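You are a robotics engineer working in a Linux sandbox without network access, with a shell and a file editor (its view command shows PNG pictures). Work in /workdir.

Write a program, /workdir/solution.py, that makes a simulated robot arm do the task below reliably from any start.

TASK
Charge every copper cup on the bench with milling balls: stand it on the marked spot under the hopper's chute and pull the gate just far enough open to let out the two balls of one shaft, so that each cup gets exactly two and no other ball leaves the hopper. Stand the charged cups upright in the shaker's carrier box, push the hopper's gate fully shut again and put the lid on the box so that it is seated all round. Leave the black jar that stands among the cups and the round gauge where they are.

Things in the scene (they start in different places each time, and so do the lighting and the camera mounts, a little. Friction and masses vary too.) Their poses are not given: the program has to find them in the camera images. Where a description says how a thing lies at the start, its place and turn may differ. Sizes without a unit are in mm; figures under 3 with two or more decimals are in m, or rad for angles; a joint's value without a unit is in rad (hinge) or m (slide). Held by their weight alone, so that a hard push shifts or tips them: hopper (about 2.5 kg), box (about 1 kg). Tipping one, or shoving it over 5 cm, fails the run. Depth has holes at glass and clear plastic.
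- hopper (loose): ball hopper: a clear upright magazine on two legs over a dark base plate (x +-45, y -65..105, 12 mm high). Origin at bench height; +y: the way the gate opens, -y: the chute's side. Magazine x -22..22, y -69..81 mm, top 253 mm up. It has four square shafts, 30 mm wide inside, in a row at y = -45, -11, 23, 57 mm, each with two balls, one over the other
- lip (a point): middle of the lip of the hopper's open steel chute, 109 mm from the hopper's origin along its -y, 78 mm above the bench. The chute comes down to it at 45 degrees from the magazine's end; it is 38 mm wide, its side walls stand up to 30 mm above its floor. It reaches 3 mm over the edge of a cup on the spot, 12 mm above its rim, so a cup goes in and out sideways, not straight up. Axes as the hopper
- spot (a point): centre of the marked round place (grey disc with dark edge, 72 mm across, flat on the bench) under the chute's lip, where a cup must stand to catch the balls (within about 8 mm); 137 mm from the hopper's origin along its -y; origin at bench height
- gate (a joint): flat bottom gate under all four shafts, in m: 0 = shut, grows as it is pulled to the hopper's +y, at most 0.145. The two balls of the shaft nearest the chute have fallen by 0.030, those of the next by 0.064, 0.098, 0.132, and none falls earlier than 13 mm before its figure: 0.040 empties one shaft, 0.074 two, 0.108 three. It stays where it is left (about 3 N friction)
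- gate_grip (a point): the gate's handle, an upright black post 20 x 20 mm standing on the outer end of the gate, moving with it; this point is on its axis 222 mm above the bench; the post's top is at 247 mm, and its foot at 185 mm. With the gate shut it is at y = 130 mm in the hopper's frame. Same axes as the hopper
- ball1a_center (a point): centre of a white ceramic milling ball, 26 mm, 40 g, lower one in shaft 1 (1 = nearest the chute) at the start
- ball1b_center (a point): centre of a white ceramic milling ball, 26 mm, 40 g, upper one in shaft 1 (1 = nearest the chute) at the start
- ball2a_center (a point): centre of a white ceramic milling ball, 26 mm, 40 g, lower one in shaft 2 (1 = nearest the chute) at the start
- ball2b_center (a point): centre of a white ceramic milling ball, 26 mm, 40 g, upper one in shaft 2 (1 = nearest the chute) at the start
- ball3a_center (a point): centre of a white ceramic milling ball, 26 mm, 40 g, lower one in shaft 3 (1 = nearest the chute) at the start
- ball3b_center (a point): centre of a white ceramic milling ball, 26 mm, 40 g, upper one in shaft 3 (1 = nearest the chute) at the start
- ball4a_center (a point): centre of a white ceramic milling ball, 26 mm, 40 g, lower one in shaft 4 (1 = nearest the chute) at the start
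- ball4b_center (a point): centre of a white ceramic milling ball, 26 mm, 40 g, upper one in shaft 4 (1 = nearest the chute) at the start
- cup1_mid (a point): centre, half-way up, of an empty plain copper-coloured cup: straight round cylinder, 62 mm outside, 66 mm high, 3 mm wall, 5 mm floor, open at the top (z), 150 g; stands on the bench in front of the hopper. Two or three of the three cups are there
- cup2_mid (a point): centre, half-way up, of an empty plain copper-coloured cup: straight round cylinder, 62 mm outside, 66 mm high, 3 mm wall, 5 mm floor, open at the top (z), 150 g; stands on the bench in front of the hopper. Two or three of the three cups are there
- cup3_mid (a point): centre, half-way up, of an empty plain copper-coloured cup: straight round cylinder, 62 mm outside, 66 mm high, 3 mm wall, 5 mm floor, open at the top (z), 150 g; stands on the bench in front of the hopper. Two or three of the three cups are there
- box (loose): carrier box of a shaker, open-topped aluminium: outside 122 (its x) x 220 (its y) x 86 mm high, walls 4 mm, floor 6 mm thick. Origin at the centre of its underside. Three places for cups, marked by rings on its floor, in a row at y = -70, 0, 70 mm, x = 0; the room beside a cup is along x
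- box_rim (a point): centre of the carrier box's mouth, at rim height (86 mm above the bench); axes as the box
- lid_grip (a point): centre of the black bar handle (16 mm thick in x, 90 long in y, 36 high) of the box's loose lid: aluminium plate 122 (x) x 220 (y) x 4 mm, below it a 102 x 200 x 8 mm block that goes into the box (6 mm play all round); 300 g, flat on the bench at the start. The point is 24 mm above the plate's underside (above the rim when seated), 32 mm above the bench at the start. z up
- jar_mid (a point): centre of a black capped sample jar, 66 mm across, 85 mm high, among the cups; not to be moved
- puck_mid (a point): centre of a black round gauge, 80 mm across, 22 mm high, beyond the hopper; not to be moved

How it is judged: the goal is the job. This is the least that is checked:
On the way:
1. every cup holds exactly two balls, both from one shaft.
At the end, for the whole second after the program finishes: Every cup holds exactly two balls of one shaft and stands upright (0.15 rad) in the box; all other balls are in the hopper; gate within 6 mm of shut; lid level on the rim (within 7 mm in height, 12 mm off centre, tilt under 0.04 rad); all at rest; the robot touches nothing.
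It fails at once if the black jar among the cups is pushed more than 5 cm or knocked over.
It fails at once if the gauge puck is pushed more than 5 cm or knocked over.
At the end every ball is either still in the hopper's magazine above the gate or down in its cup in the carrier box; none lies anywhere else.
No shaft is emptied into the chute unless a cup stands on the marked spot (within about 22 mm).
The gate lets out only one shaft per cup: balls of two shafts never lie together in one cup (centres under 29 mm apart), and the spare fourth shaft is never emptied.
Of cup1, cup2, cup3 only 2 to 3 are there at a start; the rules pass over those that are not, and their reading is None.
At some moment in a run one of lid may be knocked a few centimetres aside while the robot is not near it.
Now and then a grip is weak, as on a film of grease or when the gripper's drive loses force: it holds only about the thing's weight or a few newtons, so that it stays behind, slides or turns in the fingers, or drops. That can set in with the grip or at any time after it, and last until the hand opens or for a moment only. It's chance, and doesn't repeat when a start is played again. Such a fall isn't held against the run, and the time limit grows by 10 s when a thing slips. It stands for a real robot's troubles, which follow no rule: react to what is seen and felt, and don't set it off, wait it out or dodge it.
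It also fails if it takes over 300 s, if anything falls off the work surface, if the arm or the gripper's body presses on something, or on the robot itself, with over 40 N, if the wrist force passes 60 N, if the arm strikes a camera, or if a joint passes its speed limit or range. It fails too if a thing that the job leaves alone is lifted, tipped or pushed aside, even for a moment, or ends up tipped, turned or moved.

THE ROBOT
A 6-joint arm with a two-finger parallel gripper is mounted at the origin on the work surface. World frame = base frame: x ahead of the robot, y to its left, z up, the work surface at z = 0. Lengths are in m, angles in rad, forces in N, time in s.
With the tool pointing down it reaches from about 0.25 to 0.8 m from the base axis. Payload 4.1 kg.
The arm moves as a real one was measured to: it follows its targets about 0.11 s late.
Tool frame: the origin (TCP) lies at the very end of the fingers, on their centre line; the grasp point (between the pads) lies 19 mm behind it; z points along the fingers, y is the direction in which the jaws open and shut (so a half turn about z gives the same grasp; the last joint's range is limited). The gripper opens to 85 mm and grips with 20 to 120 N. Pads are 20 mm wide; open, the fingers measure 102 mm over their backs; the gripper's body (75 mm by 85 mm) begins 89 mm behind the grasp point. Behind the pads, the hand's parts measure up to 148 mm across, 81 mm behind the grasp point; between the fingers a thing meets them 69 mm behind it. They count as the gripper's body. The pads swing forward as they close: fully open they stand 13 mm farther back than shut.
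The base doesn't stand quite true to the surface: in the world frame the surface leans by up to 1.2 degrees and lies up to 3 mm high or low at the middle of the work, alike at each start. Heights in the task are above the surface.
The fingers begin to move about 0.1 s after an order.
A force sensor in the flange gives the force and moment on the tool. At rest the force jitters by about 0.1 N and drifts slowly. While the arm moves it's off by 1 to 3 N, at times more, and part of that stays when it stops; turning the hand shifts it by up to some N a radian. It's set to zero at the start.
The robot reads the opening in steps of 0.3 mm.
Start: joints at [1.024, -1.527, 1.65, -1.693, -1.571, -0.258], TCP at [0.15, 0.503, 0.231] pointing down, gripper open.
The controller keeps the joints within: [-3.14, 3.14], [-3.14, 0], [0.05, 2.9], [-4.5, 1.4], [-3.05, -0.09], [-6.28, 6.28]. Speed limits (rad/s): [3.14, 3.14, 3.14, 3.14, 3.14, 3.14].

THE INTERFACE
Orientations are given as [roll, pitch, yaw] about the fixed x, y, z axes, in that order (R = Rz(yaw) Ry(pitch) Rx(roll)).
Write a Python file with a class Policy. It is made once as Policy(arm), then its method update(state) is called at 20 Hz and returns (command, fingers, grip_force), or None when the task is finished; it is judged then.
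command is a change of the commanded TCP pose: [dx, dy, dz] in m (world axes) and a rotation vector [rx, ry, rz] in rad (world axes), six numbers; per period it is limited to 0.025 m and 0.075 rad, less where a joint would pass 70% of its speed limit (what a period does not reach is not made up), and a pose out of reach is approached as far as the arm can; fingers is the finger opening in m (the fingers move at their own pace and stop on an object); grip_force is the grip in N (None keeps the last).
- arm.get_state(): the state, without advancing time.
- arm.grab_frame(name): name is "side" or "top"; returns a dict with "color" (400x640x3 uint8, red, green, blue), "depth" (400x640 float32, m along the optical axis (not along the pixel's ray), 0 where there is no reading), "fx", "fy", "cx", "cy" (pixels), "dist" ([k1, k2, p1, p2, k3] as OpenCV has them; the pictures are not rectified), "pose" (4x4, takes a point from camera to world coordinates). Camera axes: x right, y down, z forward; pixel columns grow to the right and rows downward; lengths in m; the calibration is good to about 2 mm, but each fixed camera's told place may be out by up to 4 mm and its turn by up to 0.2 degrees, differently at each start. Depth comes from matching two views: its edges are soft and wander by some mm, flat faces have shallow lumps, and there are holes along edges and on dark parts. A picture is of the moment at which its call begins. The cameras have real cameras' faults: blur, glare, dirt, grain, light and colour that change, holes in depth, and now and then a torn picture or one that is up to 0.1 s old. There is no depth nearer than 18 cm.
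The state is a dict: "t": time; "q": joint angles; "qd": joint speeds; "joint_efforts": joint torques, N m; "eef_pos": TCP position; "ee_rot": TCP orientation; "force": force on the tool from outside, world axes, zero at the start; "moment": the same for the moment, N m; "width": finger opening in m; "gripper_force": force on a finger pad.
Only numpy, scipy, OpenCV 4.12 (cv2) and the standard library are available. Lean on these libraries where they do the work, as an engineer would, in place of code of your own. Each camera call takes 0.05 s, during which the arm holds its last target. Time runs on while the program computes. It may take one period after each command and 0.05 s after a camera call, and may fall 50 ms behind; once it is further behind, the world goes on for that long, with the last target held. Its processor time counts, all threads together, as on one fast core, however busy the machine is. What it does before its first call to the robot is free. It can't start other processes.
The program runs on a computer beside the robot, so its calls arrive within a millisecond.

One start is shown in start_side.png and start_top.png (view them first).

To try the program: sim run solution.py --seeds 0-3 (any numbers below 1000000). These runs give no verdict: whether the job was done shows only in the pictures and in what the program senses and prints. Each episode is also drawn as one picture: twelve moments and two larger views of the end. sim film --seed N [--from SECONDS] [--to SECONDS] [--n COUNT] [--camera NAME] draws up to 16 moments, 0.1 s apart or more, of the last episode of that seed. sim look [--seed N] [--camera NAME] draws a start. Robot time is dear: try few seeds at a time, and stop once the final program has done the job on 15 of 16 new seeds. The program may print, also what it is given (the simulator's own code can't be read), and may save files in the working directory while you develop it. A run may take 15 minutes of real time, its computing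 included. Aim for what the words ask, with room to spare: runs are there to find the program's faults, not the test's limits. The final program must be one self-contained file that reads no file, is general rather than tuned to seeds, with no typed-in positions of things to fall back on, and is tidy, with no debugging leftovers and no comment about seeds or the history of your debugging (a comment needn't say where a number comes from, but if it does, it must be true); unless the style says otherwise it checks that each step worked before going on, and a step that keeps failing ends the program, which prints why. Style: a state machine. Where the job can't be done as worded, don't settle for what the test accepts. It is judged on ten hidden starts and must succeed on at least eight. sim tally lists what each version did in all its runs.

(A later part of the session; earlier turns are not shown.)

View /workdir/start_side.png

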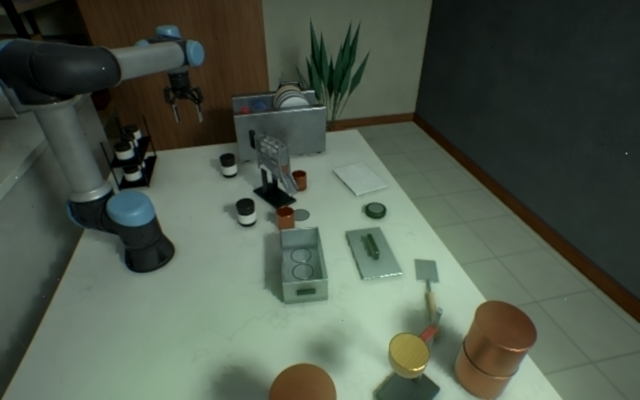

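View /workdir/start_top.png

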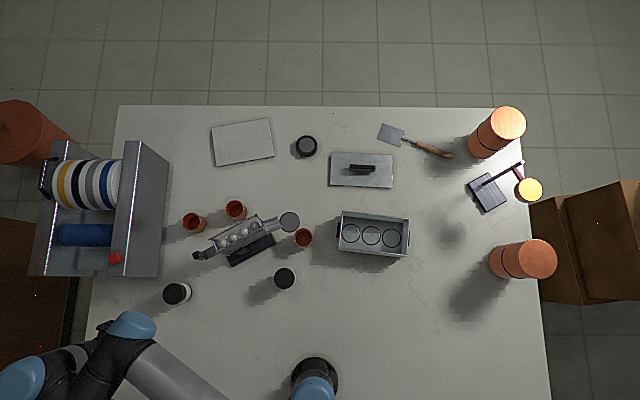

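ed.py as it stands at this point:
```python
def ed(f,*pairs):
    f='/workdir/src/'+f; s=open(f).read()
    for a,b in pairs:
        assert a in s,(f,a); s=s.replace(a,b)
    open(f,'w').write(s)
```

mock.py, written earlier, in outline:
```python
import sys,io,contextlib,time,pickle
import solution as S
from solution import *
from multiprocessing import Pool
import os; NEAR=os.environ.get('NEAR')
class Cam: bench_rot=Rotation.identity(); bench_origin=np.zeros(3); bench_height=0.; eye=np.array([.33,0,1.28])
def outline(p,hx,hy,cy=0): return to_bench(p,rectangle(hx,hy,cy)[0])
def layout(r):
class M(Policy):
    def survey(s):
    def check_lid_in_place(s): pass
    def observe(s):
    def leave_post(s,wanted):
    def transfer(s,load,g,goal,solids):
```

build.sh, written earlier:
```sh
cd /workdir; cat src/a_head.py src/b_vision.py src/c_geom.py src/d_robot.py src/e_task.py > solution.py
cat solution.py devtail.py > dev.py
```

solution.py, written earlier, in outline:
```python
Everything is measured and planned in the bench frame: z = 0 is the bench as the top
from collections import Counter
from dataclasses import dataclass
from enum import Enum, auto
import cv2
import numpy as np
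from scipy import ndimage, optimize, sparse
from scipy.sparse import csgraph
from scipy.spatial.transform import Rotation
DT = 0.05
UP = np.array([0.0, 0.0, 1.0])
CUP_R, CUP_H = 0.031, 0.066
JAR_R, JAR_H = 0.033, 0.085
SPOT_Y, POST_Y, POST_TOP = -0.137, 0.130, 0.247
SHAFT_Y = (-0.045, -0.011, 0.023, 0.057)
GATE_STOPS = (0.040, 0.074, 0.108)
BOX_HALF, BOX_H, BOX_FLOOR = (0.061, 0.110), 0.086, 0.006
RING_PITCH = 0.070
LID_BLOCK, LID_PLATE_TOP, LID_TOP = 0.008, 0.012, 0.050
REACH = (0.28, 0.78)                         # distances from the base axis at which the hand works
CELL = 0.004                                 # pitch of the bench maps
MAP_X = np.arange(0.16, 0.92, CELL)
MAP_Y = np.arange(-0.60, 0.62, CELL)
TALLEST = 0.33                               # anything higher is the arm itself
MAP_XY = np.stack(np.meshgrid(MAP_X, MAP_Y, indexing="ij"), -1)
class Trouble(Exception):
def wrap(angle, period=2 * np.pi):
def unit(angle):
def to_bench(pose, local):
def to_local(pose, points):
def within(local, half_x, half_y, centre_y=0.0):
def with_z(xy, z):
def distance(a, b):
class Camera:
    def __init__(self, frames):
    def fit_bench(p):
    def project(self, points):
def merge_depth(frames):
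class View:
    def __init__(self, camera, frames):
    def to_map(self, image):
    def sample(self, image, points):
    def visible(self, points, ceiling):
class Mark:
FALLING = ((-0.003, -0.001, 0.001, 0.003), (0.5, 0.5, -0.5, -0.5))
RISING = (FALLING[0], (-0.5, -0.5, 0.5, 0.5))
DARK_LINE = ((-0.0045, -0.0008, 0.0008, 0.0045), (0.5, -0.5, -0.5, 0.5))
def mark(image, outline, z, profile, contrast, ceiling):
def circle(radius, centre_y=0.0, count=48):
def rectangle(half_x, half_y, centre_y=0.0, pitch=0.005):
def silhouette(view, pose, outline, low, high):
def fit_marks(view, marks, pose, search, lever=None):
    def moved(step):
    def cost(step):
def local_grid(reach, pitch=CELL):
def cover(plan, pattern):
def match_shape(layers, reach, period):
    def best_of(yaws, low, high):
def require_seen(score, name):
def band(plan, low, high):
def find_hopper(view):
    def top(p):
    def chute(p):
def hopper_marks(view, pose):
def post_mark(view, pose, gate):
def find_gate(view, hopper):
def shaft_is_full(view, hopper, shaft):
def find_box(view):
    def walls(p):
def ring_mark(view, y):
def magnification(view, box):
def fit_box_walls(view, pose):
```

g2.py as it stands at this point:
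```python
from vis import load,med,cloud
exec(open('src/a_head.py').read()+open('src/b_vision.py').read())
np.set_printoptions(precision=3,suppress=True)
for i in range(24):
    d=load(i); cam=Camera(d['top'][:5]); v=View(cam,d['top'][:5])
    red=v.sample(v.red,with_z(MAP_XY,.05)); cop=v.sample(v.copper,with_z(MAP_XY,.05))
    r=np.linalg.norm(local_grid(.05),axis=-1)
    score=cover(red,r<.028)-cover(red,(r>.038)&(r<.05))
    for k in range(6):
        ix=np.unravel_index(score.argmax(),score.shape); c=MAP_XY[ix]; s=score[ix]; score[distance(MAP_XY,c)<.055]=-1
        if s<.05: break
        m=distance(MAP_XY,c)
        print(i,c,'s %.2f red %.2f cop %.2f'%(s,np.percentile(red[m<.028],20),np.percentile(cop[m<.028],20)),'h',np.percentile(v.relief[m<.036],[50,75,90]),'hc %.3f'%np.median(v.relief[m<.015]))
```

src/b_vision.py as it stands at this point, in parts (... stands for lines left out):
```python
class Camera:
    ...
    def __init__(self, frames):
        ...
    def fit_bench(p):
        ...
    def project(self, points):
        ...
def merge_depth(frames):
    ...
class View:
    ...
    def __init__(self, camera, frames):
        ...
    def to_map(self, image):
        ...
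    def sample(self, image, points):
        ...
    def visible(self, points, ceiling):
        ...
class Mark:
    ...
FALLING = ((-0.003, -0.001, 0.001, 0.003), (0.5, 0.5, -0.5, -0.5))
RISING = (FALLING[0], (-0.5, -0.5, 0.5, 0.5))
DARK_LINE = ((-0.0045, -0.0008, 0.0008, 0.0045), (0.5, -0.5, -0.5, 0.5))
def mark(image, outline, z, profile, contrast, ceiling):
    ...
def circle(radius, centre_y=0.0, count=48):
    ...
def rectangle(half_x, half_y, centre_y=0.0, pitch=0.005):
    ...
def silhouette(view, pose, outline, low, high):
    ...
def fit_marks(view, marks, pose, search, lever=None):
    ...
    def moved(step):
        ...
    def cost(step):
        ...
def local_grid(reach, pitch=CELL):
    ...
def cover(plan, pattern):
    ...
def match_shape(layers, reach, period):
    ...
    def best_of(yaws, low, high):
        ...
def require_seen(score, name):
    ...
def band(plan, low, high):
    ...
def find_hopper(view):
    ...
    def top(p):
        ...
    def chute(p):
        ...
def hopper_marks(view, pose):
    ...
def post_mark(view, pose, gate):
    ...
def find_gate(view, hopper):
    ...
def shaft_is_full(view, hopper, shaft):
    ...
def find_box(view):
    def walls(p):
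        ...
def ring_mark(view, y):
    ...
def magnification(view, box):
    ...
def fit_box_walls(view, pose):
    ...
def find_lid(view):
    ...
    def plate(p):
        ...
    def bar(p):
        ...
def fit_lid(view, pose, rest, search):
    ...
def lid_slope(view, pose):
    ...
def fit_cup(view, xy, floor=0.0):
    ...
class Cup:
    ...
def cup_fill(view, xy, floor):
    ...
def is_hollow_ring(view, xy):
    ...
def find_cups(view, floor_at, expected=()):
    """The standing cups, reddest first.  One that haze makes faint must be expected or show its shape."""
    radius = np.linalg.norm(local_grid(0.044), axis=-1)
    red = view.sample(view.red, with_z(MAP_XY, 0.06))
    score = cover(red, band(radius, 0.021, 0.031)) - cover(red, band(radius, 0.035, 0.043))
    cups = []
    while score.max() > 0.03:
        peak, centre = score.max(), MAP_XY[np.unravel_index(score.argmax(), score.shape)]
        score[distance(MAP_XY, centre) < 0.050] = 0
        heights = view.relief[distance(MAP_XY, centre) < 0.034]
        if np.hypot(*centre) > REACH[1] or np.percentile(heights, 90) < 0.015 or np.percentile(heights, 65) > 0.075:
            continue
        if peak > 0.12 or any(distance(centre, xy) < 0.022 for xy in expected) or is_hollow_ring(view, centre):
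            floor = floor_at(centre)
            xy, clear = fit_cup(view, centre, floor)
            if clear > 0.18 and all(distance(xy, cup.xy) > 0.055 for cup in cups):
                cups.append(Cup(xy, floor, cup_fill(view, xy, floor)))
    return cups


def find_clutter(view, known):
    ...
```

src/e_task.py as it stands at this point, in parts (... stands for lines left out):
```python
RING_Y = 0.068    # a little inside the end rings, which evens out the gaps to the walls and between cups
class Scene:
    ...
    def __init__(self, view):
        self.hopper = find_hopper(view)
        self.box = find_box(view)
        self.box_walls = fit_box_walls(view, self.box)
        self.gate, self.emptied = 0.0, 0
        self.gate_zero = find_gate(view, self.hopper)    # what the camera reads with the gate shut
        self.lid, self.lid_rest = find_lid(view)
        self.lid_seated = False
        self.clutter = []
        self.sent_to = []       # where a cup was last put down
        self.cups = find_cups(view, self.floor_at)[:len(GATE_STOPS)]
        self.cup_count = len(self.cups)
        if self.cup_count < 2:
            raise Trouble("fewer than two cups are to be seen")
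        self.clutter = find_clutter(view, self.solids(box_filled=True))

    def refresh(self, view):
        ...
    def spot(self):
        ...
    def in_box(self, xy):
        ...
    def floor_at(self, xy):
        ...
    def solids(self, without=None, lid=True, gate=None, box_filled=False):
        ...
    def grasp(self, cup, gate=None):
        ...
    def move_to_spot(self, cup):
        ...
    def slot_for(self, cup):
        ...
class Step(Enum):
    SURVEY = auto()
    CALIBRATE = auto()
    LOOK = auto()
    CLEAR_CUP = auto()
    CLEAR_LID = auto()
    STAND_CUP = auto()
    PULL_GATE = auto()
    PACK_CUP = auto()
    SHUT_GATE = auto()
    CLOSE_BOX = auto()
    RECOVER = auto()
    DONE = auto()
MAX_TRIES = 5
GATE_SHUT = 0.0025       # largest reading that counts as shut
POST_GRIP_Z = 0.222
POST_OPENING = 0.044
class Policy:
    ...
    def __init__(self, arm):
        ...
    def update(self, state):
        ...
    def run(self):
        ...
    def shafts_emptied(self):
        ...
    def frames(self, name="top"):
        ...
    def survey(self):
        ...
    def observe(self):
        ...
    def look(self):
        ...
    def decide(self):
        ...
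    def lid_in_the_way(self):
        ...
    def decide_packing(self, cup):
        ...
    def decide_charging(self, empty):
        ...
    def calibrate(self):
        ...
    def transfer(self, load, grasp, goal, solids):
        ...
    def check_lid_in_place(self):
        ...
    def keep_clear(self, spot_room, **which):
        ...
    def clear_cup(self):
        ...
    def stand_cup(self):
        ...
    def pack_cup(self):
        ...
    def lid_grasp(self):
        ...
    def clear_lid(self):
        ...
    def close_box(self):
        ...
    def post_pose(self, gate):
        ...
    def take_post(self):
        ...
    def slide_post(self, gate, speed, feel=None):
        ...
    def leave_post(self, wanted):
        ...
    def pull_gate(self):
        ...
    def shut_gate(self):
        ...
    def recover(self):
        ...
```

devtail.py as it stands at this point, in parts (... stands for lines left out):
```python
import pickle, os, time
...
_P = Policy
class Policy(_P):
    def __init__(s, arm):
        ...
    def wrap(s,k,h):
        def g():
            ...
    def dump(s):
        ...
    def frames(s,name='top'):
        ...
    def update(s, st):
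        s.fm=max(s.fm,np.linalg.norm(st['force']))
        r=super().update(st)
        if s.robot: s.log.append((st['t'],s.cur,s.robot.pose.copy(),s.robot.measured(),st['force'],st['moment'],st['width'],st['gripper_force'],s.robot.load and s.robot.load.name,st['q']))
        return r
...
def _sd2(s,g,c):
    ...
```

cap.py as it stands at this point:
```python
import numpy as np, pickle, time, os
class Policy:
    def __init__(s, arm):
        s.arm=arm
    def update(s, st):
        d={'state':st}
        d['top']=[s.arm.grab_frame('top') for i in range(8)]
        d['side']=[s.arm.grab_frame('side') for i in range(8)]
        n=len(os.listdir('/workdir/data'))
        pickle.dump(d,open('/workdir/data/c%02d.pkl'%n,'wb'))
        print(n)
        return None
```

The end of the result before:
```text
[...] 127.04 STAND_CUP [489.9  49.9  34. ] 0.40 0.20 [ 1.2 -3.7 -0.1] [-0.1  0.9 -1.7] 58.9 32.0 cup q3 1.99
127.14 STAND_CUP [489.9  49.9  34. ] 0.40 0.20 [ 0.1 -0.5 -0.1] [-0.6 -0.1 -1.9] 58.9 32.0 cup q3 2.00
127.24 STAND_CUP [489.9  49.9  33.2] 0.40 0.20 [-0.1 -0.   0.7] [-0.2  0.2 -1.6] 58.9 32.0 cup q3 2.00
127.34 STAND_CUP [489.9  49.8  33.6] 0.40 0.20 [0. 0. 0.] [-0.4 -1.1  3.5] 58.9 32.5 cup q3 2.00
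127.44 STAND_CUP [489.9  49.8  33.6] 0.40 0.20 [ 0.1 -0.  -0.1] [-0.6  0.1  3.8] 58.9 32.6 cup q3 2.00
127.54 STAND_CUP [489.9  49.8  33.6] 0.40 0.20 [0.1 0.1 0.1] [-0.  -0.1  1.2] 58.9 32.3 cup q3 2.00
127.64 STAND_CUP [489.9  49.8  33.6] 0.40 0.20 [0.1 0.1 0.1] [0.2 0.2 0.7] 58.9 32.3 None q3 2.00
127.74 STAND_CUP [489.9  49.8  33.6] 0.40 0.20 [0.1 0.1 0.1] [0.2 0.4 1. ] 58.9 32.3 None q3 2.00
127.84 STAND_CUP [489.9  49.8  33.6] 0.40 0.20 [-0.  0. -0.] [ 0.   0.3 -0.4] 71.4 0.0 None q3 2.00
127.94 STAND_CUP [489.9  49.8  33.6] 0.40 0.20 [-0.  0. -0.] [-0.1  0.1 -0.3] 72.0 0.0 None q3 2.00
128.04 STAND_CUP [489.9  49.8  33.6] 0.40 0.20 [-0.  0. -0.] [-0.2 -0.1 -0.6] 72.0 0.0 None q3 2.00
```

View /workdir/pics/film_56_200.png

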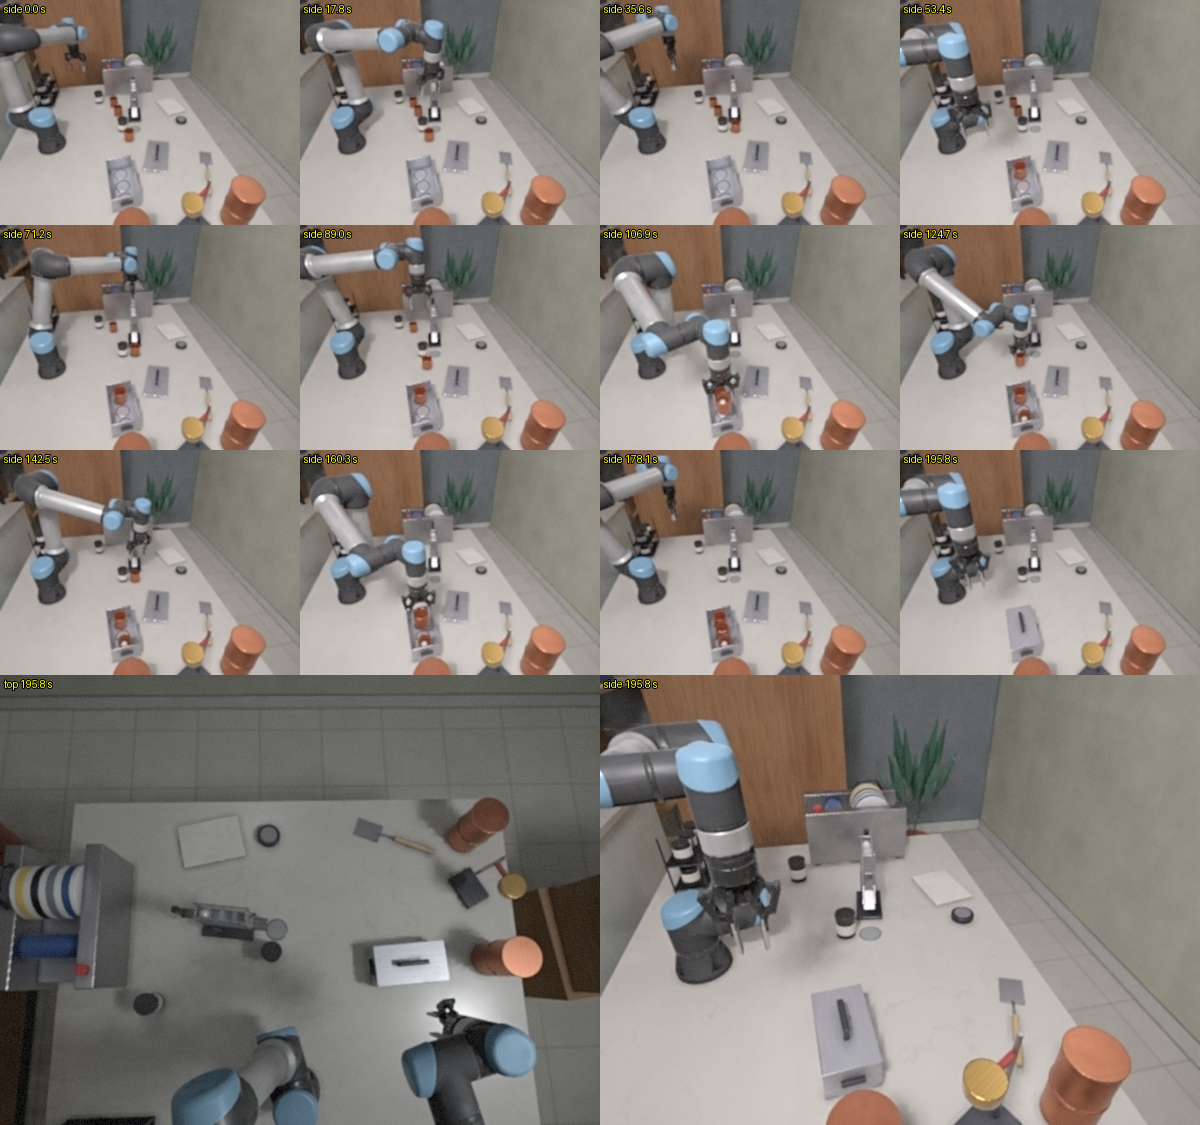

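```bash
cd /workdir && md5sum solution.py && sim run solution.py --seeds 300-303
```

```text
6d94c5103800afcc90a18b35a7913d9d  solution.py
seed 300: ran (180.55 s, 10.9 s of it while the program computed)
  peaks (forces smoothed over 0.04 s; joint_speed as a share of its limit): {'wrist_N': 8.45, 'joint_speed': 0.58}
  printed:
    Done: 3 cups charged and packed, gate shut, lid seated.
seed 301: ran (173.19 s, 10.29 s of it while the program computed)
  peaks (forces smoothed over 0.04 s; joint_speed as a share of its limit): {'wrist_N': 10.62, 'joint_speed': 0.57}
  printed:
    Done: 3 cups charged and packed, gate shut, lid seated.
seed 302: ran (142.09 s, 8.99 s of it while the program computed)
  peaks (forces smoothed over 0.04 s; joint_speed as a share of its limit): {'wrist_N': 23.14, 'joint_speed': 0.57}
  printed:
    38.1 s, STAND_CUP: the hand ran into something (23 N)
    Done: 2 cups charged and packed, gate shut, lid seated.
seed 303: ran (21.75 s, 5.4 s of it while the program computed)
  peaks (forces smoothed over 0.04 s; joint_speed as a share of its limit): {'wrist_N': 8.28, 'joint_speed': 0.38}
  printed:
    15.1 s, CALIBRATE: a cup is not to be seen standing upright
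    15.1 s, LOOK: a cup is not to be seen standing upright
    15.1 s, LOOK: a cup is not to be seen standing upright
    15.1 s, LOOK: a cup is not to be seen standing upright
    15.1 s, LOOK: a cup is not to be seen standing upright
    15.1 s, LOOK: a cup is not to be seen standing upright
    Stopped: RECOVER was needed more than 5 times: a cup is not to be seen standing upright.
seed 300 drawn, picture: /workdir/pics/film_60_300.png
seed 301 drawn, picture: /workdir/pics/film_60_301.png
seed 302 drawn, picture: /workdir/pics/film_60_302.png
seed 303 drawn, picture: /workdir/pics/film_60_303.png
4 run
```

View /workdir/pics/film_60_303.png

```bash
cd /workdir && md5sum solution.py; sim film --seed 302 --camera side --from 28 --to 42 --n 16; ls data | wc -l
```

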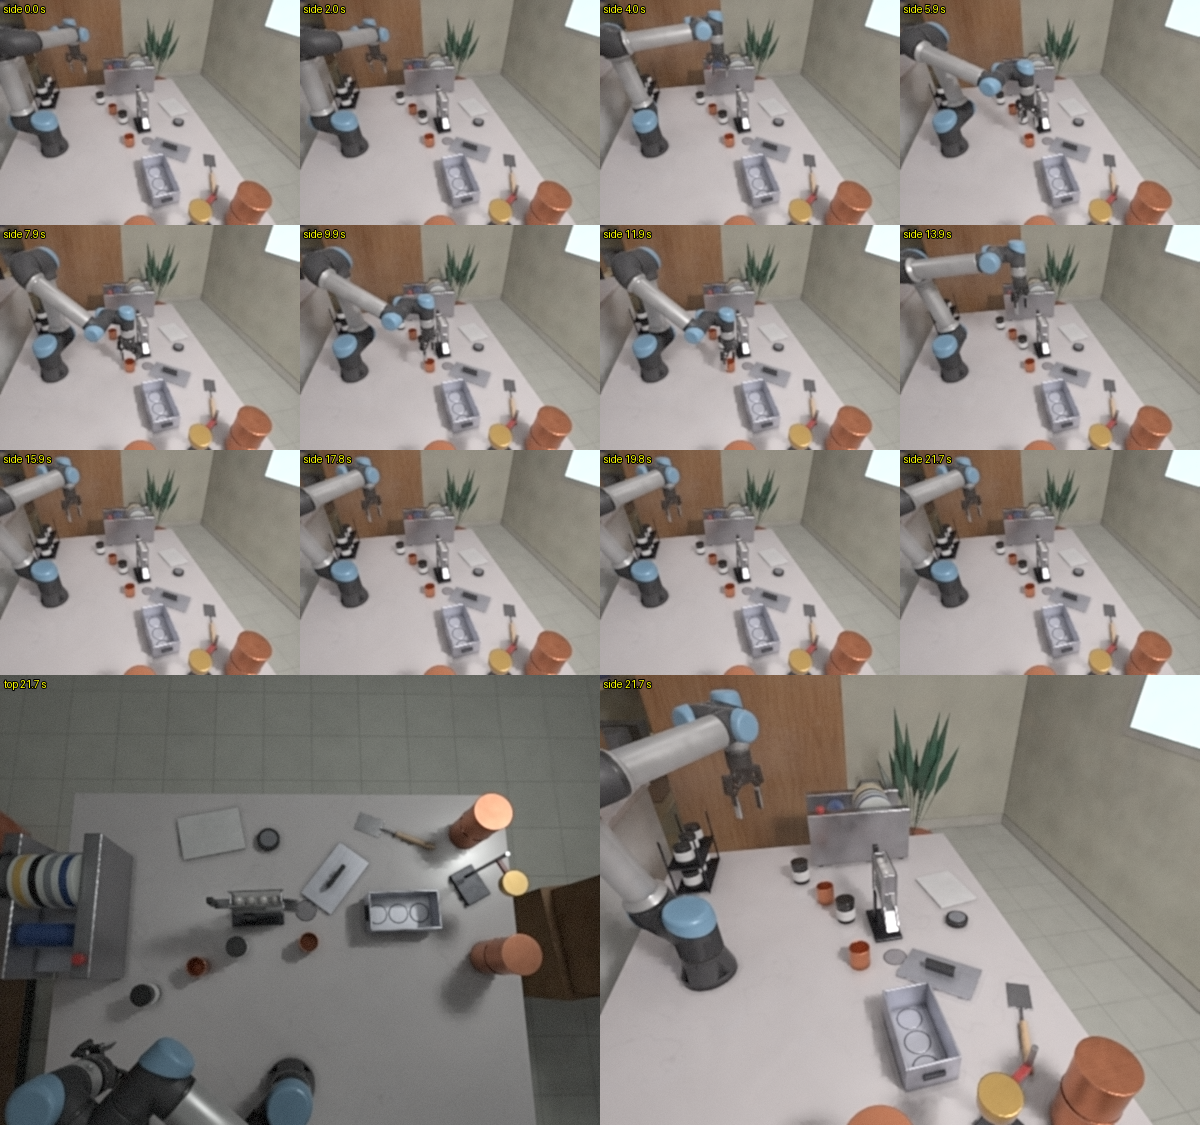

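```text
6d94c5103800afcc90a18b35a7913d9d  solution.py
picture: /workdir/pics/part_13_302.png
26
```

```bash
cd /workdir && sim run dev.py --seeds 303 | head -12
```

View /workdir/pics/part_13_302.png

```text
seed 303: ran (21.94 s, 5.59 s of it while the program computed)
  peaks (forces smoothed over 0.04 s; joint_speed as a share of its limit): {'wrist_N': 8.28, 'joint_speed': 0.38}
  printed:
    /workdir/runs/r1799232035342386440.pkl
      0.0 SURVEY     0.1s F0 gate 0.0 em 0 S[-111.    -2.1]f8 S[-171.1  345. ]f7 S[-168.9 -561.3]f91 lid[126.6 203.4]0.901 r0.000
      0.1 CALIBRATE 15.1s F10 gate 0.0 em 0 S[-111.    -2.1]f8 S[-171.1  345. ]f7 S[-168.9 -561.3]f91 lid[125.9 204. ]0.891 r0.000 off[0.     0.     0.3742]
    15.1 s, CALIBRATE: a cup is not to be seen standing upright
     15.1 RECOVER    0.0s F0 early 
     15.1 LOOK       0.0s F0 gate 0.1 em 0 S[-111.    -2.1]f8 S[-171.1  345. ]f7 S[-168.9 -561.3]f91 lid[126.9 203.1]0.889 r0.000
    15.1 s, LOOK: a cup is not to be seen standing upright
     15.1 RECOVER    0.0s F0 early 
     15.1 LOOK       0.0s F0 gate 0.0 em 0 S[-111.    -2.1]f8 S[-171.1  345. ]f7 S[-168.9 -561.3]f91 lid[126.2 203.9]0.883 r0.000
```

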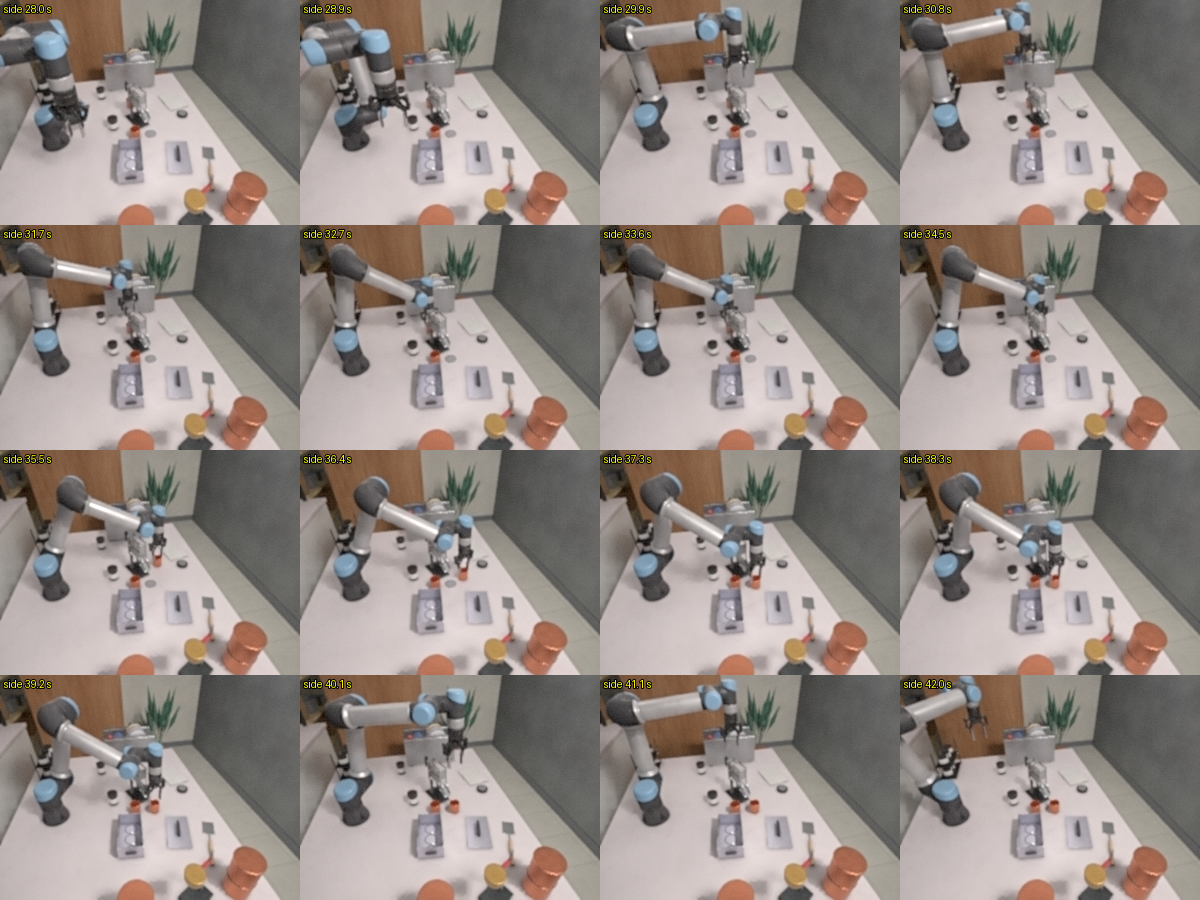

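```bash
cd /workdir && python - <<'E'
from ed import ed
ed('b_vision.py',("""            if clear > 0.18 and all(distance(xy, cup.xy) > 0.055 for cup in cups):
                cups.append(Cup(xy, floor, cup_fill(view, xy, floor)))
""","""            fill = cup_fill(view, xy, floor)
            if clear > 0.18 and fill < CUP_H and all(distance(xy, cup.xy) > 0.055 for cup in cups):
                cups.append(Cup(xy, floor, fill))
"""))
ed('e_task.py',("""        self.cups = find_cups(view, self.floor_at)[:len(GATE_STOPS)]
""","""        self.cups = [cup for cup in find_cups(view, self.floor_at) if cup.fill < 0.020][:len(GATE_STOPS)]
"""))
E
bash build.sh; sed 's/        r=super().update(st)/        if st["t"]>43: s.dump(); return None\n        r=super().update(st)/' dev.py > short.py; sim run short.py --seeds 302
```

```text
seed 302: ran (45.22 s, 3.82 s of it while the program computed)
  peaks (forces smoothed over 0.04 s; joint_speed as a share of its limit): {'wrist_N': 8.56, 'joint_speed': 0.55}
  printed:
    /workdir/runs/r1799232079072149272.pkl
      0.0 SURVEY     0.1s F0 gate 0.0 em 0 S[ 53.  325.4]f4 S[-94.5  33.6]f6 lid[216.7  78.6]-0.121 r0.000
      0.1 CALIBRATE 15.2s F7 gate 0.2 em 0 S[-91.7  30.2]f6 S[ 53.  325.5]f2 lid[216.7  78.1]-0.113 r0.000 off[-3.9136  1.9454 -0.311 ]
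     15.2 CLEAR_LID  9.0s F4 early 0.1
     24.2 LOOK       3.1s F3 gate 0.2 em 0 S[-91.8  30.2]f7 S[ 53.1 325.4]f3 lid[251.4  26.7]-0.109 r0.000
     27.2 STAND_CUP 12.4s F10 early -0.2
     39.6 LOOK       3.4s F3 gate 0.8 em 0 S[-91.7  30.2]f7 S[-1.   2.7]f4 lid[251.2  27. ]-0.087 r0.000
     43.0 PULL_GATE  0.0s F2 gate 0.8 err 0.0
seed 302 drawn, picture: /workdir/pics/film_62_302.png
1 run
```

```bash
cd /workdir && sed "s#n=len(os.listdir('/workdir/data'))#n=time.time_ns()#; s#/workdir/data/c%02d.pkl#/workdir/data2/%d.pkl#" cap.py > cap2.py && mkdir -p data2 && sim run cap2.py --seeds 400-439 | tail -2; ls data2 | wc -l
cat > scr.py <<'E'
import glob,pickle,sys,numpy as np,cv2,copy
import mock
from solution import *
import solution as S
V=S.View
from multiprocessing import Pool
def one(a):
    i,f=a; S.View=V
    d=pickle.load(open(f,'rb')); T=d['top'] if isinstance(d,dict) else d[2]
    try:
        cam=Camera(T[:5]); v=V(cam,T[:5]); sc=Scene(v); mag=magnification(v,sc.box)
    except Trouble as e: return '%d SURVEY %s'%(i,e),None
    msg=''
    if len(T)>5:
        v2=V(cam,T[3:]); s2=Scene(v2); s3=copy.deepcopy(sc)
        try: s3.refresh(v2)
        except Trouble as e: msg+=' REFRESH '+str(e)
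        dd=[distance(s2.spot,sc.spot),distance(s2.box,sc.box),distance(s2.lid,sc.lid),distance(s3.spot,sc.spot),distance(s3.box,sc.box),abs(s3.gate)]
        if max(dd)>.0015 or s2.cup_count!=sc.cup_count or len(s2.clutter)!=len(sc.clutter): msg+=' DIFF %s %d %d/%d'%(np.round(np.array(dd)*1e3,1),s2.cup_count,len(s2.clutter),len(sc.clutter))
        cs=Camera(d['side'][:5]); p,c=fit_lid(V(cs,d['side'][:5]),sc.lid,0.,.012); msg+=' side %.2f'%c
    im=np.median([x['color'] for x in T],0).astype(np.uint8)[...,::-1].copy(); im=(255*(im/255.)**.7).astype(np.uint8)
    def dr(P,z,c):
        for q in cam.project(with_z(P,z)): cv2.circle(im,tuple(np.rint(q).astype(int)),0,c,-1)
    for c in sc.cups: dr(circle(.036)[0]+c.xy,.066,(0,255,0))
    dr(circle(.036)[0]+sc.spot,0,(255,0,255)); dr(to_bench(sc.box,rectangle(*BOX_HALF)[0]),.086,(255,0,0)); dr(to_bench(sc.lid,rectangle(*BOX_HALF)[0]),.012,(0,255,255))
    for c in sc.clutter: xy,n=rectangle(c[3],c[4]) if c[3] else circle(0.); dr(to_bench(np.array(c[:3]),xy+n*c[5]),c[7],(0,0,255))
    cv2.putText(im,str(i),(170,75),0,.6,(0,255,255),2)
    n=sc.cup_count; fills=[round(c.fill*1e3) for c in sc.cups]
    mock.layout=lambda r:sc; r=mock.run(i)
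    return '%d n%d %s mag %.2f clut %d t%d %s %.4f/%s %s'%(i,n,fills,100*mag-100,len(sc.clutter),r[1],r[2],r[3][0],r[3][1:2],'ok' if r[-1].startswith('Done') else r[-1][:90])+msg,im[55:305,165:565]
if __name__=='__main__':
    F=sorted(glob.glob('data2/*.pkl'))+['runs/r1799232035342386440_00.fr']+sorted(glob.glob('data/*.pkl'))
    R=Pool(4).map(one,list(enumerate(F)),1)
    for m,_ in R: print(m)
    I=[np.zeros((250,400,3),np.uint8) if i is None else i for _,i in R][:48]
    for k in range(2): cv2.imwrite('pics/s%d.png'%k,np.vstack([np.hstack(I[k*24+j*4:k*24+j*4+4]) for j in range(6)]))
E
OMP_NUM_THREADS=1 OPENBLAS_NUM_THREADS=1 python scr.py
```

```text
    1799232225892017010
40 run
40
0 n3 [6, 6, 8] mag -0.20 clut 9 t155 lccccccl 0.0060/(27,) ok side 0.30
1 n2 [5, 7] mag -0.58 clut 9 t100 ccccl 0.0064/(0,) ok side 0.24
2 n3 [9, 6, 3] mag 0.68 clut 8 t148 ccclcccl 0.0060/(26,) ok DIFF [0.1 0.1 0.4 0.  0.  0.1] 3 9/8 side 0.28
3 n2 [8, 7] mag -0.23 clut 9 t102 ccccl 0.0064/(0,) ok side 0.28
4 n2 [8, 5] mag 0.07 clut 10 t105 ccccl 0.0064/(0,) ok DIFF [0.1 0.1 0.3 0.  0.  0.1] 2 9/10 side 0.42
5 n3 [7, 8, 8] mag -0.29 clut 9 t131 ccccccl 0.0060/(28,) ok side 0.43
6 n2 [5, 7] mag 0.08 clut 9 t100 ccccl 0.0064/(0,) ok side 0.34
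7 n2 [6, 4] mag -0.28 clut 9 t104 ccccl 0.0063/(3,) ok side 0.24
8 n2 [7, 6] mag 0.17 clut 8 t96 ccccl 0.0064/(0,) ok side 0.35
9 n2 [7, 5] mag -0.24 clut 9 t101 ccccl 0.0064/(0,) ok side 0.29
10 n2 [7, 7] mag 0.37 clut 9 t116 lccccl 0.0064/(0,) ok side 0.25
11 n2 [9, 4] mag -0.03 clut 9 t119 lccccl 0.0064/(0,) ok side 0.32
12 n2 [7, 7] mag 0.07 clut 9 t98 ccccl 0.0064/(0,) ok side 0.34
13 n2 [6, 2] mag 0.25 clut 9 t101 ccccl 0.0064/(0,) ok side 0.25
14 n2 [4, 5] mag -0.26 clut 9 t102 ccccl 0.0064/(0,) ok side 0.26
15 n3 [7, 4, 5] mag 0.16 clut 9 t150 lccccccl 0.0060/(27,) ok side 0.28
16 n2 [9, 7] mag -0.13 clut 9 t101 ccccl 0.0064/(0,) ok side 0.39
17 n3 [6, 7, 4] mag 0.71 clut 8 t148 lccccccl 0.0060/(26,) ok side 0.27
18 n3 [7, 6, 6] mag -0.46 clut 9 t152 lccccccl 0.0060/(27,) ok side 0.35
19 n3 [4, 10, 8] mag 0.42 clut 10 t155 lccccccl 0.0060/(29,) ok side 0.33
20 n3 [6, 5, 6] mag -0.04 clut 9 t148 cccclccl 0.0055/(3,) ok side 0.27
21 n3 [7, 6, 4] mag -0.33 clut 9 t167 lcTccccccl 0.0060/(27,) ok DIFF [0.1 0.1 2.5 0.  0.  0. ] 3 9/9 side 0.34
22 n3 [5, 6, 6] mag -0.05 clut 9 t142 ccccccl 0.0060/(27,) ok side 0.30
23 n2 [3, 5] mag 0.14 clut 9 t102 cTccTcl 0.0056/(3,) ok side 0.38
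24 n3 [5, 7, 4] mag -0.21 clut 9 t11  1.0000/() 11.4 s, CALIBRATE: there is no room for the cup and the hand at the spot
11.4 s, LOOK: the side 0.29
25 n2 [6, 6] mag 0.22 clut 9 t108 ccccl 0.0064/(0,) ok side 0.33
26 n2 [6, 4] mag 0.12 clut 10 t103 ccccl 0.0064/(0,) ok side 0.35
27 n2 [6, 3] mag 0.02 clut 10 t118 lccccl 0.0064/(0,) ok side 0.33
28 n2 [3, 5] mag -0.27 clut 9 t100 ccccl 0.0064/(0,) ok side 0.36
29 n3 [5, 4, 12] mag -0.20 clut 9 t159 cTccclcccl 0.0058/(3,) ok side 0.31
30 n2 [6, 7] mag -0.17 clut 9 t107 ccccl 0.0064/(0,) ok side 0.36
31 n3 [4, 4, 7] mag -0.03 clut 9 t154 lccccccl 0.0060/(27,) ok side 0.24
32 n2 [6, 8] mag 0.06 clut 10 t106 ccccl 0.0064/(0,) ok side 0.26
33 n3 [5, 6, 7] mag 0.19 clut 9 t139 ccccccl 0.0060/(28,) ok side 0.38
34 n2 [7, 2] mag -0.54 clut 9 t100 ccccl 0.0058/(3,) ok side 0.21
35 n3 [8, 3, 8] mag 0.21 clut 9 t159 lccccccl 0.0060/(28,) ok side 0.33
36 n2 [5, 4] mag -0.21 clut 9 t117 lccccl 0.0064/(0,) ok side 0.32
37 n2 [8, 5] mag 0.51 clut 10 t113 lccccl 0.0064/(0,) ok DIFF [0.1 0.  1.1 0.  0.  0. ] 2 9/10 side 0.43
38 n3 [9, 6, 5] mag -0.21 clut 9 t160 clcccccl 0.0060/(28,) ok side 0.35
39 n3 [12, 6, 6] mag -0.15 clut 9 t143 ccccccl 0.0060/(27,) ok DIFF [0.1 0.1 0.5 0.  0.  0.1] 3 10/9 side 0.33
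40 n2 [8, 7] mag 0.05 clut 9 t118 lccccl 0.0064/(0,) ok
41 n2 [4, 9] mag 0.24 clut 9 t114 lccccl 0.0064/(0,) ok side 0.35
42 n2 [5, 3] mag -0.16 clut 9 t102 ccccl 0.0064/(0,) ok side 0.34
43 n2 [4, 6] mag -0.46 clut 9 t114 lccccl 0.0064/(0,) ok side 0.38
44 n3 [5, 4, 6] mag -0.02 clut 8 t157 ccclcccl 0.0060/(26,) ok side 0.36
45 n3 [6, 3, 3] mag -0.06 clut 10 t139 ccccccl 0.0060/(28,) ok side 0.29
46 n2 [5, 2] mag -0.19 clut 10 t101 ccccl 0.0064/(0,) ok DIFF [0.1 0.1 0.1 0.  0.  0. ] 2 9/10 side 0.29
47 n2 [5, 6] mag 0.48 clut 9 t108 ccccl 0.0057/(3,) ok side 0.29
48 n2 [4, 6] mag -0.15 clut 10 t106 ccccl -0.0000/(4,) ok side 0.35
49 n3 [5, 4, 6] mag -0.02 clut 9 t141 ccccccl 0.0060/(27,) ok side 0.41
50 n3 [6, 4, 6] mag 0.13 clut 9 t141 ccccccl 0.0056/(3,) ok side 0.37
51 n3 [5, 5, 4] mag -0.20 clut 9 t149 clcccccl 0.0060/(27,) ok side 0.32
52 n2 [6, 7] mag -0.32 clut 9 t101 ccccl 0.0064/(0,) ok side 0.35
53 n3 [7, 6, 5] mag 0.09 clut 9 t135 ccccccl 0.0060/(27,) ok DIFF [0.2 0.  0.3 0.  0.  0. ] 3 10/9 side 0.32
54 n3 [7, 5, 2] mag 0.11 clut 9 t138 ccccccl 0.0060/(28,) ok side 0.41
55 n3 [4, 5, 6] mag 0.02 clut 9 t150 lccccccl 0.0060/(27,) ok side 0.25
56 n3 [8, 8, 3] mag 0.54 clut 9 t149 cccTccccl 0.0060/(27,) ok DIFF [0.1 0.  0.9 0.  0.  0. ] 3 10/9 side 0.29
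57 n3 [5, 8, 8] mag 0.28 clut 8 t144 cccccccl 0.0060/(26,) ok side 0.29
58 n3 [6, 5, 5] mag -0.16 clut 9 t140 ccccccl 0.0060/(28,) ok side 0.33
59 n2 [6, 7] mag 0.39 clut 9 t104 ccccl 0.0064/(0,) ok side 0.24
60 n3 [5, 4, 6] mag -0.21 clut 9 t140 ccccccl 0.0060/(27,) ok side 0.30
61 n2 [5, 4] mag 0.10 clut 9 t101 ccccl 0.0053/(3,) ok side 0.34
62 n3 [6, 7, 5] mag -0.22 clut 9 t140 ccccccl 0.0060/(28,) ok side 0.26
63 n3 [6, 7, 6] mag -0.06 clut 10 t155 lccccccl 0.0057/(3,) ok side 0.31
64 n3 [6, 3, 5] mag 0.35 clut 9 t157 lccccccl 0.0058/(3,) ok DIFF [0.  0.  1.2 0.  0.  0.1] 3 8/9 side 0.32
65 n3 [5, 6, 7] mag 0.69 clut 8 t142 ccccccl 0.0060/(26,) ok side 0.28
66 n3 [4, 6, 5] mag 0.03 clut 9 t140 cTccTccTcl 0.0057/(3,) ok side 0.44
```

View /workdir/pics/s0.png

View /workdir/pics/s1.png

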